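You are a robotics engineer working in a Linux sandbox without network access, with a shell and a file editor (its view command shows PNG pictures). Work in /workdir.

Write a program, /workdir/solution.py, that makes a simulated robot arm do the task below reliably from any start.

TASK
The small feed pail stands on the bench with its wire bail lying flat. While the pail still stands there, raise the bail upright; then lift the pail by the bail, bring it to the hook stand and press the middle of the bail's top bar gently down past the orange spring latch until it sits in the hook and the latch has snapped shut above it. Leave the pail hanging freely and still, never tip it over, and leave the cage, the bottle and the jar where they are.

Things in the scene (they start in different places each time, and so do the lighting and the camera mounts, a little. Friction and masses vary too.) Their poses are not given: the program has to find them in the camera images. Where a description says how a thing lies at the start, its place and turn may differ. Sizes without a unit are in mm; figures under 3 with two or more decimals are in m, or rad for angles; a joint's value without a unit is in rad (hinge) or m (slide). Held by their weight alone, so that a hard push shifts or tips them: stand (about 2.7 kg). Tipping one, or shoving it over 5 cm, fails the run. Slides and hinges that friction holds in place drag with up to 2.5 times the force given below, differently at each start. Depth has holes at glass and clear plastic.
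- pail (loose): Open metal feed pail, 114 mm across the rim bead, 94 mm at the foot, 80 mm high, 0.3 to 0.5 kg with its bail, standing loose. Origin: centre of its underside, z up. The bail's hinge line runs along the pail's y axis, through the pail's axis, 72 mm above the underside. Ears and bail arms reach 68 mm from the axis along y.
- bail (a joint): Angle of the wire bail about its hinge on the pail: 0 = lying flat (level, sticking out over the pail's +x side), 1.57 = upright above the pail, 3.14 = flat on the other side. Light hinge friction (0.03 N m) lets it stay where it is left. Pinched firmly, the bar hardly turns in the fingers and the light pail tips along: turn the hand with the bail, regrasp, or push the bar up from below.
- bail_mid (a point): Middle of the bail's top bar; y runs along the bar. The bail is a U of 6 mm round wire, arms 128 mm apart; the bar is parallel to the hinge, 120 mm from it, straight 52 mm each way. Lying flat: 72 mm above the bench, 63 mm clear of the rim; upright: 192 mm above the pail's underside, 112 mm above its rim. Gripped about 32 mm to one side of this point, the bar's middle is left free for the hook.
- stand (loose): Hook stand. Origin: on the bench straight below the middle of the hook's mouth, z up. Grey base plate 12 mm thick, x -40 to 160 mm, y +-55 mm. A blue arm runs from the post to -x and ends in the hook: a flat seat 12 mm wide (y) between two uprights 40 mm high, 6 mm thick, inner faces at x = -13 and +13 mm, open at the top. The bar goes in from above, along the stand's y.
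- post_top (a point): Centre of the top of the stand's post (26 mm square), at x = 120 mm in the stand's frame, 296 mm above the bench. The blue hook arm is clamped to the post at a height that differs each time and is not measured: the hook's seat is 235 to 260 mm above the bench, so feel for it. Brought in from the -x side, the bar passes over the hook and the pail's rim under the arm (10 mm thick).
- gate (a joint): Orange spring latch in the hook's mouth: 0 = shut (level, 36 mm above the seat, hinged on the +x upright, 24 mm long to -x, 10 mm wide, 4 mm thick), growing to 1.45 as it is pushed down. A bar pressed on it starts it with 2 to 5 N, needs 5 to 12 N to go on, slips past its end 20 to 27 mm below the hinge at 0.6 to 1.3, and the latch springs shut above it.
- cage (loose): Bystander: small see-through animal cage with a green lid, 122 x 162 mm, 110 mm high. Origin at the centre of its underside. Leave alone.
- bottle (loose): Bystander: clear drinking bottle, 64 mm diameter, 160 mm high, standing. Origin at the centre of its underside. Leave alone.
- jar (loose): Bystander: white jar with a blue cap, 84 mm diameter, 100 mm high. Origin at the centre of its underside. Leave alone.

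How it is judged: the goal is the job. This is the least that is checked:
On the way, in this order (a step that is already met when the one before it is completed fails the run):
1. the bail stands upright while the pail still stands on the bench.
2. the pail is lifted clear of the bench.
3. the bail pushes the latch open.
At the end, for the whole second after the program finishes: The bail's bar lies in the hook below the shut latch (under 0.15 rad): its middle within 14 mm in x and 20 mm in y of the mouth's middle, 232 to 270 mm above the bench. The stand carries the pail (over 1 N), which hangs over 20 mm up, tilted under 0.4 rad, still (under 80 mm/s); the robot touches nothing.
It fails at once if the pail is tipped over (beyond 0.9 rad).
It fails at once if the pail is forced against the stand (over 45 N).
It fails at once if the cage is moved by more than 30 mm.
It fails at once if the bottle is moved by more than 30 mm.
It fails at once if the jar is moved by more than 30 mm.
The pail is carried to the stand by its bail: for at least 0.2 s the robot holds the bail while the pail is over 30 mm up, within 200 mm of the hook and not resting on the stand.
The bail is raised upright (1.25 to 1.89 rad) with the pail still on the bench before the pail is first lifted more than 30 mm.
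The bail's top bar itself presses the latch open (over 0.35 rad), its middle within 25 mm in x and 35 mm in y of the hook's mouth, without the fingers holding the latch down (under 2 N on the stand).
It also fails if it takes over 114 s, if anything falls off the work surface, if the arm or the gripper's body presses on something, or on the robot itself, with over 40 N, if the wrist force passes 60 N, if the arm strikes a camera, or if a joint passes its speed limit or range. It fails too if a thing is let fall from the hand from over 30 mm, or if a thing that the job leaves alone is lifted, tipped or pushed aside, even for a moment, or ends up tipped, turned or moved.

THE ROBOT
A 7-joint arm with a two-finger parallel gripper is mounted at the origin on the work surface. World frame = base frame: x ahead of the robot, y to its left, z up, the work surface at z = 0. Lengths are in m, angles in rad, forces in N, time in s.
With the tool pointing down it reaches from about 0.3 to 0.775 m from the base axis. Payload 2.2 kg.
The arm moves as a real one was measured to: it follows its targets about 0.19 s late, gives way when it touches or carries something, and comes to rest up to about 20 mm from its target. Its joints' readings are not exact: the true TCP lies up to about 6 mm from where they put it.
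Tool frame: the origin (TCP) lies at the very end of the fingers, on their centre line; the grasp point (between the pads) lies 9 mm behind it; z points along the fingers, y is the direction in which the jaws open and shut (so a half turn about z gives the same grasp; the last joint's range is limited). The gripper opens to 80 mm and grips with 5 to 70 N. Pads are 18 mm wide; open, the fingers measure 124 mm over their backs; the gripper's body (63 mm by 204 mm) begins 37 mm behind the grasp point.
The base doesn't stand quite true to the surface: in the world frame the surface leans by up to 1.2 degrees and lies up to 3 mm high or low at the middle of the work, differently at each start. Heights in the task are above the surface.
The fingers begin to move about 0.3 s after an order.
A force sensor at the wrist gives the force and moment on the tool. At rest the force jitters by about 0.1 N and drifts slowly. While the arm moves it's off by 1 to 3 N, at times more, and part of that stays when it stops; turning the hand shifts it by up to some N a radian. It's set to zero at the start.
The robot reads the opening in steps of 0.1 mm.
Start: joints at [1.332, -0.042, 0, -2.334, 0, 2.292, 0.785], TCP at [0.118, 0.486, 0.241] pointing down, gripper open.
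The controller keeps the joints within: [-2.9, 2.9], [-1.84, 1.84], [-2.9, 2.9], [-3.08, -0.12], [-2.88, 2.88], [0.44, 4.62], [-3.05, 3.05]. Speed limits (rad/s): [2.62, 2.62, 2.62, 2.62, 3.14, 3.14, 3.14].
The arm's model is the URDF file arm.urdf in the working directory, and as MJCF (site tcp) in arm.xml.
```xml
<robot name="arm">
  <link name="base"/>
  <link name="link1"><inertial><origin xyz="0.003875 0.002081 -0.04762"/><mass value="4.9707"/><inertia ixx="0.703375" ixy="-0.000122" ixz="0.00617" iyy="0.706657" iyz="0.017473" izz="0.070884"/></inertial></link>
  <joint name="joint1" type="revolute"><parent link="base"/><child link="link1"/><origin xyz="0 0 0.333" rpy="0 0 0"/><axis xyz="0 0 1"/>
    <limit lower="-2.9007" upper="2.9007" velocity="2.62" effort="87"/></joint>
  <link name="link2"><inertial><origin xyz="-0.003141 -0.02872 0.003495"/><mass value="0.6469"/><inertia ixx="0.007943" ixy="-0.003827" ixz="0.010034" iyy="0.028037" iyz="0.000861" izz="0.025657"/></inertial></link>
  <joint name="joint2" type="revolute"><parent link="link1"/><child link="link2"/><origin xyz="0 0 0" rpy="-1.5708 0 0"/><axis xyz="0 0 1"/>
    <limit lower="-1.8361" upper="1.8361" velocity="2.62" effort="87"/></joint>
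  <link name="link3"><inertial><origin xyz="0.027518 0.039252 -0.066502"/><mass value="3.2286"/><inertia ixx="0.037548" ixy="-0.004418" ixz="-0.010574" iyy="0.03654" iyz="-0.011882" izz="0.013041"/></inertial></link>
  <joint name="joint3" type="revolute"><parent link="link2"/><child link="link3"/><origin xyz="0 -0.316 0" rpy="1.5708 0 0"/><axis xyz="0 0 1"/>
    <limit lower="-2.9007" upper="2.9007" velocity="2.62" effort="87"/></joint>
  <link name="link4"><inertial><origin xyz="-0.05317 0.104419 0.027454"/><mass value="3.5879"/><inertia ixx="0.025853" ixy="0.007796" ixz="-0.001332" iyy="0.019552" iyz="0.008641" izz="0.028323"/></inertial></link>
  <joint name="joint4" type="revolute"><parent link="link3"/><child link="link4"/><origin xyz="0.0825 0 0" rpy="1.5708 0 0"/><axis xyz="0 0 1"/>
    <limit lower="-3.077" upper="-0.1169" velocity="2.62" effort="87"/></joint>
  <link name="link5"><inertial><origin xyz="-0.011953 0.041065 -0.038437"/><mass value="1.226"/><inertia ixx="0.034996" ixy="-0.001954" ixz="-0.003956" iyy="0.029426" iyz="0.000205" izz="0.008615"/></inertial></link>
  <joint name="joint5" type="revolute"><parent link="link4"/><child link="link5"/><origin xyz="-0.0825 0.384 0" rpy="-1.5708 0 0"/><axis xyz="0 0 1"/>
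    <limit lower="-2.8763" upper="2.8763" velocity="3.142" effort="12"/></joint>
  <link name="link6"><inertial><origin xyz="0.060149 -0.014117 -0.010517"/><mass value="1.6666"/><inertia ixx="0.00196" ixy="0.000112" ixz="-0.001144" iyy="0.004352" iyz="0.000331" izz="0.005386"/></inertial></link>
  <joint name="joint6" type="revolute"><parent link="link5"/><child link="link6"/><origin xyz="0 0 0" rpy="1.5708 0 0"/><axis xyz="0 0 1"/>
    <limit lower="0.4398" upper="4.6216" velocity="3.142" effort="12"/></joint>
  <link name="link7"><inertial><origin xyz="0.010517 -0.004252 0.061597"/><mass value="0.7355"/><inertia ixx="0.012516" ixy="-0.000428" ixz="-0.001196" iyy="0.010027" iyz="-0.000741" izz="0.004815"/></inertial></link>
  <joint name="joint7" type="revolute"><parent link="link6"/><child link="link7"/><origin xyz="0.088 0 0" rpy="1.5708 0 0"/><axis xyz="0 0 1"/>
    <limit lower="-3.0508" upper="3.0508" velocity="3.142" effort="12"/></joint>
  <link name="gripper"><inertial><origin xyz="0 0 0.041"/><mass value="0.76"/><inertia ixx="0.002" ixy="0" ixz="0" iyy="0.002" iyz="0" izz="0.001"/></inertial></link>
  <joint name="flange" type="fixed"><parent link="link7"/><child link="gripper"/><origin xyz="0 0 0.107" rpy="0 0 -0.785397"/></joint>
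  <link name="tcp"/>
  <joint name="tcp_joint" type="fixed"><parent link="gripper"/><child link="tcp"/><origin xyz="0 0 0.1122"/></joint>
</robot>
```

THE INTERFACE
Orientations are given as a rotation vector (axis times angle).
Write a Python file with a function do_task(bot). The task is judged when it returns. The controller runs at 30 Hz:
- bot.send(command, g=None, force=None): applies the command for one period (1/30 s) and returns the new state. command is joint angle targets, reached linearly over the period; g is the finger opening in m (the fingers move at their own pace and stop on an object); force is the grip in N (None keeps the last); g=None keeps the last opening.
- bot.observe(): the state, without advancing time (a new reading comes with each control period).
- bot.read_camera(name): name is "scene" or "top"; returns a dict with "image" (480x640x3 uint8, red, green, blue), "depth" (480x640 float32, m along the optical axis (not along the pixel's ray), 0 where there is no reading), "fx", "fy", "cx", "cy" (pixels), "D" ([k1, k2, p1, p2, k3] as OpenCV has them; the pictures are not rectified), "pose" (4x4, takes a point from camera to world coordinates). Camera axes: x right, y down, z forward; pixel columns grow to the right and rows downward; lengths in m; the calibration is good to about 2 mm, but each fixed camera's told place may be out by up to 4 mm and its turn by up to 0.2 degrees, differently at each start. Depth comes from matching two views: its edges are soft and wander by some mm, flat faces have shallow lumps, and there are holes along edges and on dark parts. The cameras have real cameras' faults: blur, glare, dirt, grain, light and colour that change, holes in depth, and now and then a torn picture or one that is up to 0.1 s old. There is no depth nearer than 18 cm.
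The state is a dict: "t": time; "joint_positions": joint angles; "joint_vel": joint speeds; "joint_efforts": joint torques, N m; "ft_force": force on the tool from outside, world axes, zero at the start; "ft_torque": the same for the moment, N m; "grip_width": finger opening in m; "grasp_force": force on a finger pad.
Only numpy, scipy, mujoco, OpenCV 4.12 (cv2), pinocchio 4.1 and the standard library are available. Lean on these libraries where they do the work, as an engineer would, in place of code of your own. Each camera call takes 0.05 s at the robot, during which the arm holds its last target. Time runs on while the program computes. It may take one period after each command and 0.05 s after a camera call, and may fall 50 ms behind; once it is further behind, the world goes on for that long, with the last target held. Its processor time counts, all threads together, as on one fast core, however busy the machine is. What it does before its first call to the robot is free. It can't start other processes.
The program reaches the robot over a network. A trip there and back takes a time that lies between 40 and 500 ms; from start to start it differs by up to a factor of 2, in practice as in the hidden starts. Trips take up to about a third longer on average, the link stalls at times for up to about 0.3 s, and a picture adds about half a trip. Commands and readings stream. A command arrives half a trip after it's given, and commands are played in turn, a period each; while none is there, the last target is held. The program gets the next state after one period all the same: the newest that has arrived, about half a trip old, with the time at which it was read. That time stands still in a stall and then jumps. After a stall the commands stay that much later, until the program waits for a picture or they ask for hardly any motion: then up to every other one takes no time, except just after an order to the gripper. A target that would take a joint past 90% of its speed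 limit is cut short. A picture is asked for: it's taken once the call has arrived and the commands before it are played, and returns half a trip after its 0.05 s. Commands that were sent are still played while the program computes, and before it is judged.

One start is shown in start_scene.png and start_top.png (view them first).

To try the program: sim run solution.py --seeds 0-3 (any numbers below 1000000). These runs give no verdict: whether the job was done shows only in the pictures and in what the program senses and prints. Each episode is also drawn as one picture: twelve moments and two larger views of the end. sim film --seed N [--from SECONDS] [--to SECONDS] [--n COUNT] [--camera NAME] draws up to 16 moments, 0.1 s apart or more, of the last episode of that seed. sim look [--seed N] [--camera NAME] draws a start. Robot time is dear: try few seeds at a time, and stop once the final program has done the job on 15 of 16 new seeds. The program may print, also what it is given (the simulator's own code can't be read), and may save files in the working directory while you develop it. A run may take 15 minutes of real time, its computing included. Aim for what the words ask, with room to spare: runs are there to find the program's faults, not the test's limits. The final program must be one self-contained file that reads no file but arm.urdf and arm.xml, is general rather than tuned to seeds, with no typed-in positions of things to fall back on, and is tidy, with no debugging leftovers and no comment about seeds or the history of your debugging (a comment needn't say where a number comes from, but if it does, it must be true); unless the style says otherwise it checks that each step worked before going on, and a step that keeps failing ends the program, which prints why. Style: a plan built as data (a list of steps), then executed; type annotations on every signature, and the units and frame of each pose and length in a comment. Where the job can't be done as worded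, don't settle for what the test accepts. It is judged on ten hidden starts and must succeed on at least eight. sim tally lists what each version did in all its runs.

```bash
cd /workdir; ls -la; cat arm.xml; sim --help; nproc
```

View /workdir/start_scene.png

View /workdir/start_top.png

```text
total 724
drwxr-xr-x  3 agent agent   4096 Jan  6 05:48 .
drwxr-xr-x 23 root  root    4096 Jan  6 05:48 ..
-rw-r--r--  1 agent agent   3568 Jan  1  1970 arm.urdf
-rw-r--r--  1 agent agent   2538 Jan  1  1970 arm.xml
drwxr-xr-x  2 agent agent   4096 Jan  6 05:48 pics
-rw-r--r--  1 agent agent 370244 Jan  1  1970 start_scene.png
-rw-r--r--  1 agent agent 344144 Jan  1  1970 start_top.png
<mujoco model="arm">
  <compiler angle="radian" eulerseq="XYZ"/>
  <worldbody>
    <body name="link1" pos="0 0 0.333" euler="0 0 0">
      <joint name="joint1" axis="0 0 1" range="-2.9007 2.9007" armature="0.14"/>
      <inertial pos="0.003875 0.002081 -0.04762" mass="4.9707" fullinertia="0.703375 0.706657 0.070884 -0.000122 0.00617 0.017473"/>
      <body name="link2" pos="0 0 0" euler="-1.5708 0 0">
        <joint name="joint2" axis="0 0 1" range="-1.8361 1.8361" armature="0.252"/>
        <inertial pos="-0.003141 -0.02872 0.003495" mass="0.6469" fullinertia="0.007943 0.028037 0.025657 -0.003827 0.010034 0.000861"/>
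        <body name="link3" pos="0 -0.316 0" euler="1.5708 0 0">
          <joint name="joint3" axis="0 0 1" range="-2.9007 2.9007" armature="0.127"/>
          <inertial pos="0.027518 0.039252 -0.066502" mass="3.2286" fullinertia="0.037548 0.03654 0.013041 -0.004418 -0.010574 -0.011882"/>
          <body name="link4" pos="0.0825 0 0" euler="1.5708 0 0">
            <joint name="joint4" axis="0 0 1" range="-3.077 -0.1169" armature="0.0602"/>
            <inertial pos="-0.05317 0.104419 0.027454" mass="3.5879" fullinertia="0.025853 0.019552 0.028323 0.007796 -0.001332 0.008641"/>
            <body name="link5" pos="-0.0825 0.384 0" euler="-1.5708 0 0">
              <joint name="joint5" axis="0 0 1" range="-2.8763 2.8763" armature="0.0346"/>
              <inertial pos="-0.011953 0.041065 -0.038437" mass="1.226" fullinertia="0.034996 0.029426 0.008615 -0.001954 -0.003956 0.000205"/>
              <body name="link6" pos="0 0 0" euler="1.5708 0 0">
                <joint name="joint6" axis="0 0 1" range="0.4398 4.6216" armature="0.0386"/>
                <inertial pos="0.060149 -0.014117 -0.010517" mass="1.6666" fullinertia="0.00196 0.004352 0.005386 0.000112 -0.001144 0.000331"/>
                <body name="link7" pos="0.088 0 0" euler="1.5708 0 0">
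                  <joint name="joint7" axis="0 0 1" range="-3.0508 3.0508" armature="0.025"/>
                  <inertial pos="0.010517 -0.004252 0.061597" mass="0.7355" fullinertia="0.012516 0.010027 0.004815 -0.000428 -0.001196 -0.000741"/>
                  <body name="gripper" pos="0 0 0.107" euler="0 0 -0.785397">
                    <inertial pos="0 0 0.041" mass="0.76" diaginertia="0.002 0.002 0.001"/>
                    <site name="tcp" pos="0 0 0.1122"/>
                  </body>
                </body>
              </body>
            </body>
          </body>
        </body>
      </body>
    </body>
  </worldbody>
</mujoco>usage: sim [-h] {run,look,film,tally} ...

positional arguments:
  {run,look,film,tally}

options:
  -h, --help            show this help message and exit
4
```

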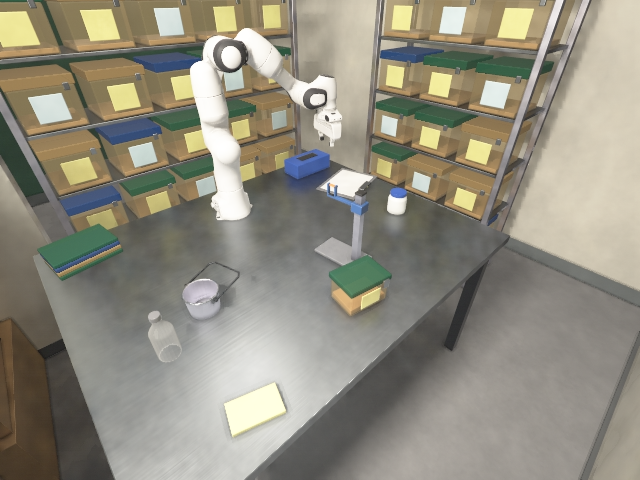

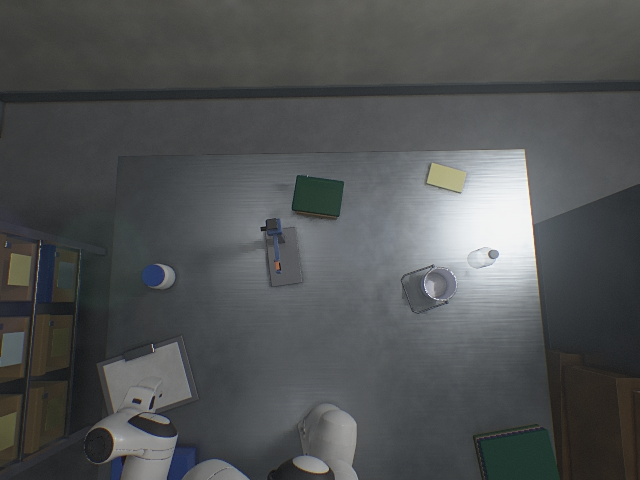

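```bash
cd /workdir; for c in run look film tally; do sim $c --help; done; ls pics; python -c "import matplotlib; print(matplotlib.__version__)"; python -V
```

```text
usage: sim run [-h] [--seeds SEEDS] [--film] program

positional arguments:
  program

options:
  -h, --help     show this help message and exit
  --seeds SEEDS
  --film
usage: sim look [-h] [--seed SEED] [--camera CAMERA]

options:
  -h, --help       show this help message and exit
  --seed SEED
  --camera CAMERA
usage: sim film [-h] [--seed SEED] [--from START] [--to STOP] [--n N]
                [--camera CAMERA]

options:
  -h, --help       show this help message and exit
  --seed SEED
  --from START
  --to STOP
  --n N
  --camera CAMERA
usage: sim tally [-h] [program]

positional arguments:
  program

options:
  -h, --help  show this help message and exit
Python 3.13.15
Traceback (most recent call last):
  File "<string>", line 1, in <module>
    import matplotlib; print(matplotlib.__version__)
    ^^^^^^^^^^^^^^^^^
ModuleNotFoundError: No module named 'matplotlib'
```

```bash
cd /workdir; mkdir -p data; cat > grab.py <<'E'
import numpy as np, pickle, time, os
def do_task(bot):
    s=bot.observe(); out={'s':s,'top':[],'scene':[]}
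    for i in range(6):
        for c in ('top','scene'):
            out[c].append(bot.read_camera(c))
    print(s, bot.observe()['t'])
    for c in ('top','scene'):
        d=out[c][0]; print({k:v for k,v in d.items() if k not in('image','depth')})
    n=len(os.listdir('data'))
    pickle.dump(out,open('data/g%.6f.pkl'%(out['top'][0]['pose'][0,3]),'wb'))
E
sim run grab.py --seeds 0-7; ls -lt data pics
```

```text
seed 0: ran (4.85 s)
  peaks (forces smoothed over 0.04 s; joint_speed as a share of its limit): {'wrist_N': 0.03, 'joint_speed': 0.0}
  printed:
    {'t': 0.0, 'joint_positions': array([ 1.33188050e+00, -3.59807392e-02,  1.37441687e-04, -2.33343387e+00,
           -2.91249122e-06,  2.29233316e+00,  7.85437047e-01]), 'joint_vel': array([-0.00147552, -0.00056823, -0.00099359, -0.00010453,  0.00080847,
            0.00286155,  0.00024782]), 'joint_efforts': array([-1.33874154e-01, -2.76074445e+01, -1.06994118e-01,  2.10650865e+01,
            4.63259750e-01,  2.39177591e+00, -1.23270826e-02]), 'ft_force': array([0., 0., 0.]), 'ft_torque': array([-0.00404878, -0.0026189 , -0.00609   ]), 'grasp_force': 0.0, 'grip_width': 0.080446} 3.475
    {'fx': 411.67999999999995, 'fy': 411.67999999999995, 'cx': 319.5, 'cy': 239.5, 'D': array([0., 0., 0., 0., 0.]), 'pose': array([[-0.00588234, -0.98443055,  0.17567551,  0.37838037],
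           [-0.9999377 ,  0.00745717,  0.00830556, -0.02174507],
           [-0.00948629, -0.17561571, -0.98441309,  1.41290537],
           [ 0.        ,  0.        ,  0.        ,  1.        ]])}
    {'fx': 336.7111111111111, 'fy': 336.7111111111111, 'cx': 319.5, 'cy': 239.5, 'D': array([ 0.003 , -0.0001,  0.    ,  0.    ,  0.    ]), 'pose': array([[ 0.67371386,  0.42800418, -0.60243013,  1.25716023],
           [ 0.73892491, -0.37915105,  0.55698694, -0.61632481],
           [ 0.00998072, -0.82040045, -0.57170227,  0.81586554],
           [ 0.        ,  0.        ,  0.        ,  1.        ]])}
seed 1: ran (4.34 s)
  peaks (forces smoothed over 0.04 s; joint_speed as a share of its limit): {'wrist_N': 0.05, 'joint_speed': 0.0}
  printed:
    {'t': 0.0, 'joint_positions': array([ 1.33190401e+00, -3.59197119e-02,  1.04348790e-04, -2.33345202e+00,
            4.04828555e-06,  2.29239545e+00,  7.85390304e-01]), 'joint_vel': array([-0.00131966, -0.00054655,  0.00137835,  0.00175806,  0.00116298,
            0.00126527,  0.00018828]), 'joint_efforts': array([-4.88939080e-01, -2.71999332e+01, -4.49722075e-01,  2.13038962e+01,
            5.26148375e-01,  2.44341038e+00, -1.35817598e-02]), 'ft_force': array([0., 0., 0.]), 'ft_torque': array([ 0.00600968, -0.01374987,  0.00406804]), 'grasp_force': 0.0, 'grip_width': 0.080446} 2.975
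    {'fx': 411.67999999999995, 'fy': 411.67999999999995, 'cx': 319.5, 'cy': 239.5, 'D': array([0., 0., 0., 0., 0.]), 'pose': array([[-1.99691897e-02, -9.85742789e-01,  1.67070004e-01,
             3.86629378e-01],
           [-9.99798548e-01,  2.00265575e-02, -1.34154633e-03,
             5.37449428e-03],
           [-2.02341743e-03, -1.67063137e-01, -9.85944123e-01,
             1.43642718e+00],
           [ 0.00000000e+00,  0.00000000e+00,  0.00000000e+00,
             1.00000000e+00]])}
    {'fx': 336.7111111111111, 'fy': 336.7111111111111, 'cx': 319.5, 'cy': 239.5, 'D': array([ 0.003 , -0.0001,  0.    ,  0.    ,  0.    ]), 'pose': array([[ 0.68749977,  0.388254  , -0.6136798 ,  1.27168299],
           [ 0.7261676 , -0.37334407,  0.57731691, -0.62834928],
           [-0.00496811, -0.84253963, -0.53861144,  0.7731803 ],
           [ 0.        ,  0.        ,  0.        ,  1.        ]])}
seed 2: ran (5.03 s)
  peaks (forces smoothed over 0.04 s; joint_speed as a share of its limit): {'wrist_N': 0.04, 'joint_speed': 0.0}
  printed:
    {'t': 0.0, 'joint_positions': array([ 1.33193589e+00, -3.59664605e-02,  1.19760388e-04, -2.33343770e+00,
           -2.20565030e-05,  2.29241594e+00,  7.85405891e-01]), 'joint_vel': array([ 0.00094875,  0.00051674,  0.00093124, -0.00083464,  0.00095248,
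            0.00073794,  0.00012105]), 'joint_efforts': array([ -0.04732179, -27.68075184,  -0.0770961 ,  21.02484266,
             0.47691417,   2.38902821,  -0.07591034]), 'ft_force': array([0., 0., 0.]), 'ft_torque': array([ 0.00151352,  0.00789611, -0.00430052]), 'grasp_force': 0.0, 'grip_width': 0.080446} 3.65
    {'fx': 411.67999999999995, 'fy': 411.67999999999995, 'cx': 319.5, 'cy': 239.5, 'D': array([0., 0., 0., 0., 0.]), 'pose': array([[ 0.01466231, -0.98313915,  0.18227018,  0.36748373],
           [-0.99981727, -0.01665164, -0.00938852,  0.00179439],
           [ 0.01226532, -0.18209922, -0.98320366,  1.43481597],
           [ 0.        ,  0.        ,  0.        ,  1.        ]])}
    {'fx': 336.7111111111111, 'fy': 336.7111111111111, 'cx': 319.5, 'cy': 239.5, 'D': array([ 0.003 , -0.0001,  0.    ,  0.    ,  0.    ]), 'pose': array([[ 0.6701974 ,  0.41895129, -0.61262979,  1.27398278],
           [ 0.74213489, -0.38767977,  0.54675424, -0.61382419],
           [-0.00844078, -0.82108722, -0.57074034,  0.80134356],
           [ 0.        ,  0.        ,  0.        ,  1.        ]])}
seed 3: ran (4.38 s)
  peaks (forces smoothed over 0.04 s; joint_speed as a share of its limit): {'wrist_N': 0.04, 'joint_speed': 0.0}
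  printed:
    {'t': 0.0, 'joint_positions': array([ 1.33190015e+00, -3.59612761e-02,  7.28959485e-05, -2.33344119e+00,
            3.44742289e-05,  2.29238496e+00,  7.85413448e-01]), 'joint_vel': array([ 1.49306905e-04,  1.80858924e-04, -1.88482337e-04, -6.17157705e-04,
            9.27773103e-05, -8.90565604e-04,  4.99154309e-05]), 'joint_efforts': array([ 4.89609312e-01, -2.75643852e+01,  4.45867011e-01,  2.10137996e+01,
            4.71461205e-01,  2.43013787e+00, -1.78463824e-03]), 'ft_force': array([0., 0., 0.]), 'ft_torque': array([-0.0039997 , -0.00556031, -0.00850268]), 'grasp_force': 0.0, 'grip_width': 0.080446} 3.0167
    {'fx': 411.67999999999995, 'fy': 411.67999999999995, 'cx': 319.5, 'cy': 239.5, 'D': array([0., 0., 0., 0., 0.]), 'pose': array([[ 0.02327216, -0.98491196,  0.1714842 ,  0.35732735],
           [-0.99965785, -0.02087685,  0.01575853, -0.00346675],
           [-0.01194072, -0.17179226, -0.98506083,  1.43066461],
           [ 0.        ,  0.        ,  0.        ,  1.        ]])}
    {'fx': 336.7111111111111, 'fy': 336.7111111111111, 'cx': 319.5, 'cy': 239.5, 'D': array([ 0.003 , -0.0001,  0.    ,  0.    ,  0.    ]), 'pose': array([[ 0.67146317,  0.43882566, -0.5971342 ,  1.25925994],
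           [ 0.74093465, -0.38411684,  0.5508812 , -0.62322839],
           [ 0.0123715 , -0.81233386, -0.58306145,  0.81663109],
           [ 0.        ,  0.        ,  0.        ,  1.        ]])}
seed 4: ran (6.27 s)
  peaks (forces smoothed over 0.04 s; joint_speed as a share of its limit): {'wrist_N': 0.06, 'joint_speed': 0.0}
  printed:
    {'t': 0.0, 'joint_positions': array([ 1.33190975e+00, -3.59161895e-02,  1.13160319e-04, -2.33341440e+00,
            8.23234293e-06,  2.29238200e+00,  7.85361724e-01]), 'joint_vel': array([-4.81954416e-04, -8.65561010e-05, -8.03699741e-04,  6.36551053e-04,
            5.79865821e-04, -3.10276037e-04,  1.14490996e-04]), 'joint_efforts': array([ -0.33706852, -27.27649201,  -0.38448128,  21.25892231,
             0.46050965,   2.5045911 ,  -0.09067899]), 'ft_force': array([0., 0., 0.]), 'ft_torque': array([ 0.01579302, -0.0113432 ,  0.01695989]), 'grasp_force': 0.0, 'grip_width': 0.080446} 4.8583
    {'fx': 411.67999999999995, 'fy': 411.67999999999995, 'cx': 319.5, 'cy': 239.5, 'D': array([0., 0., 0., 0., 0.]), 'pose': array([[ 0.01301313, -0.98480088,  0.17319899,  0.38043211],
           [-0.99988008, -0.01136155,  0.01052371, -0.00392943],
           [-0.00839594, -0.17331517, -0.98483063,  1.44283116],
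           [ 0.        ,  0.        ,  0.        ,  1.        ]])}
    {'fx': 336.7111111111111, 'fy': 336.7111111111111, 'cx': 319.5, 'cy': 239.5, 'D': array([ 0.003 , -0.0001,  0.    ,  0.    ,  0.    ]), 'pose': array([[ 0.66489939,  0.4001665 , -0.63069452,  1.28265085],
           [ 0.74666501, -0.37870353,  0.5468775 , -0.59001582],
           [-0.02000419, -0.83453605, -0.55059007,  0.8040681 ],
           [ 0.        ,  0.        ,  0.        ,  1.        ]])}
seed 5: ran (4.38 s)
  peaks (forces smoothed over 0.04 s; joint_speed as a share of its limit): {'wrist_N': 0.03, 'joint_speed': 0.0}
  printed:
    {'t': 0.0, 'joint_positions': array([ 1.33191484e+00, -3.59967428e-02,  1.06868028e-04, -2.33347672e+00,
            1.35768998e-05,  2.29235317e+00,  7.85354657e-01]), 'joint_vel': array([-0.00072398, -0.00148632,  0.00040647, -0.00016452,  0.00077252,
           -0.00184107, -0.00104082]), 'joint_efforts': array([-1.21411943e-01, -2.77920590e+01, -1.37529168e-01,  2.09177576e+01,
            4.38375262e-01,  2.37012204e+00,  1.18909185e-02]), 'ft_force': array([0., 0., 0.]), 'ft_torque': array([-0.00133469,  0.00357255,  0.00572683]), 'grasp_force': 0.0, 'grip_width': 0.080446} 3.0083
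    {'fx': 411.67999999999995, 'fy': 411.67999999999995, 'cx': 319.5, 'cy': 239.5, 'D': array([0., 0., 0., 0., 0.]), 'pose': array([[-1.47039639e-02, -9.85083669e-01,  1.71446663e-01,
             3.72301524e-01],
           [-9.99889513e-01,  1.48600856e-02, -3.72778647e-04,
            -8.17504295e-03],
           [-2.18049394e-03, -1.71433202e-01, -9.85193333e-01,
             1.42357511e+00],
           [ 0.00000000e+00,  0.00000000e+00,  0.00000000e+00,
             1.00000000e+00]])}
    {'fx': 336.7111111111111, 'fy': 336.7111111111111, 'cx': 319.5, 'cy': 239.5, 'D': array([ 0.003 , -0.0001,  0.    ,  0.    ,  0.    ]), 'pose': array([[ 0.67723089,  0.42479253, -0.60075754,  1.2625405 ],
           [ 0.73517439, -0.35781607,  0.57574845, -0.63443748],
           [ 0.02961294, -0.83157619, -0.55462069,  0.79501641],
           [ 0.        ,  0.        ,  0.        ,  1.        ]])}
seed 6: ran (4.57 s)
  peaks (forces smoothed over 0.04 s; joint_speed as a share of its limit): {'wrist_N': 0.06, 'joint_speed': 0.0}
  printed:
    {'t': 0.0, 'joint_positions': array([ 1.33187811e+00, -3.59603535e-02,  1.05983728e-04, -2.33344487e+00,
           -2.97955731e-05,  2.29240941e+00,  7.85395839e-01]), 'joint_vel': array([ 3.52818793e-05, -7.74036036e-04, -4.79512912e-04,  6.86760375e-04,
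            4.85244277e-04, -6.86703846e-04,  1.06632879e-04]), 'joint_efforts': array([ -0.38958612, -27.31382078,  -0.4379204 ,  21.19070377,
             0.42248267,   2.44582453,  -0.0545246 ]), 'ft_force': array([0., 0., 0.]), 'ft_torque': array([0.00694804, 0.00252847, 0.00322255]), 'grasp_force': 0.0, 'grip_width': 0.080446} 3.1917
    {'fx': 411.67999999999995, 'fy': 411.67999999999995, 'cx': 319.5, 'cy': 239.5, 'D': array([0., 0., 0., 0., 0.]), 'pose': array([[ 1.18522318e-02, -9.89116585e-01,  1.46655741e-01,
             4.20176800e-01],
           [-9.99929255e-01, -1.15767345e-02,  2.73192978e-03,
            -1.51669457e-02],
           [-1.00440247e-03, -1.46677746e-01, -9.89183820e-01,
             1.43022678e+00],
           [ 0.00000000e+00,  0.00000000e+00,  0.00000000e+00,
             1.00000000e+00]])}
    {'fx': 336.7111111111111, 'fy': 336.7111111111111, 'cx': 319.5, 'cy': 239.5, 'D': array([ 0.003 , -0.0001,  0.    ,  0.    ,  0.    ]), 'pose': array([[ 0.68209469,  0.40475985, -0.60902898,  1.26959358],
           [ 0.73125064, -0.38254556,  0.56474011, -0.61750061],
           [-0.0043972 , -0.83055906, -0.5569132 ,  0.80375222],
           [ 0.        ,  0.        ,  0.        ,  1.        ]])}
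seed 7: ran (5.81 s)
  peaks (forces smoothed over 0.04 s; joint_speed as a share of its limit): {'wrist_N': 0.04, 'joint_speed': 0.0}
  printed:
    {'t': 0.0, 'joint_positions': array([ 1.33188692e+00, -3.59742452e-02,  1.00952345e-04, -2.33348742e+00,
            8.85035399e-06,  2.29236163e+00,  7.85394393e-01]), 'joint_vel': array([ 9.96819973e-05,  2.49350470e-05,  1.60110599e-03, -6.23471390e-04,
            7.66582818e-04,  1.03167488e-03, -4.19589632e-04]), 'joint_efforts': array([ 2.15888087e-01, -2.78005535e+01,  3.21327325e-02,  2.10493806e+01,
            4.41150588e-01,  2.31471958e+00, -7.88456852e-03]), 'ft_force': array([0., 0., 0.]), 'ft_torque': array([-0.00848129,  0.00567979,  0.01538692]), 'grasp_force': 0.0, 'grip_width': 0.080446} 4.3917
    {'fx': 411.67999999999995, 'fy': 411.67999999999995, 'cx': 319.5, 'cy': 239.5, 'D': array([0., 0., 0., 0., 0.]), 'pose': array([[ 0.02870259, -0.98036985,  0.19506697,  0.34689277],
           [-0.99924654, -0.02304081,  0.03123261, -0.02756439],
           [-0.02612501, -0.19581646, -0.98029251,  1.41537611],
           [ 0.        ,  0.        ,  0.        ,  1.        ]])}
    {'fx': 336.7111111111111, 'fy': 336.7111111111111, 'cx': 319.5, 'cy': 239.5, 'D': array([ 0.003 , -0.0001,  0.    ,  0.    ,  0.    ]), 'pose': array([[ 0.69726167,  0.39437634, -0.5985762 ,  1.24432226],
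           [ 0.71678661, -0.39125155,  0.5771821 , -0.63872988],
           [-0.0065669 , -0.83149836, -0.55548839,  0.77974087],
           [ 0.        ,  0.        ,  0.        ,  1.        ]])}
8 run
data:
total 201664
-rw-r--r-- 1 agent agent 25810106 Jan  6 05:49 g0.346893.pkl
-rw-r--r-- 1 agent agent 25810106 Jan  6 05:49 g0.380432.pkl
-rw-r--r-- 1 agent agent 25810106 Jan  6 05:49 g0.372302.pkl
-rw-r--r-- 1 agent agent 25810106 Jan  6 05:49 g0.420177.pkl
-rw-r--r-- 1 agent agent 25810106 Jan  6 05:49 g0.378380.pkl
-rw-r--r-- 1 agent agent 25810106 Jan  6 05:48 g0.367484.pkl
-rw-r--r-- 1 agent agent 25810106 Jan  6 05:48 g0.386629.pkl
-rw-r--r-- 1 agent agent 25810106 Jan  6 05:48 g0.357327.pkl

pics:
total 0
```

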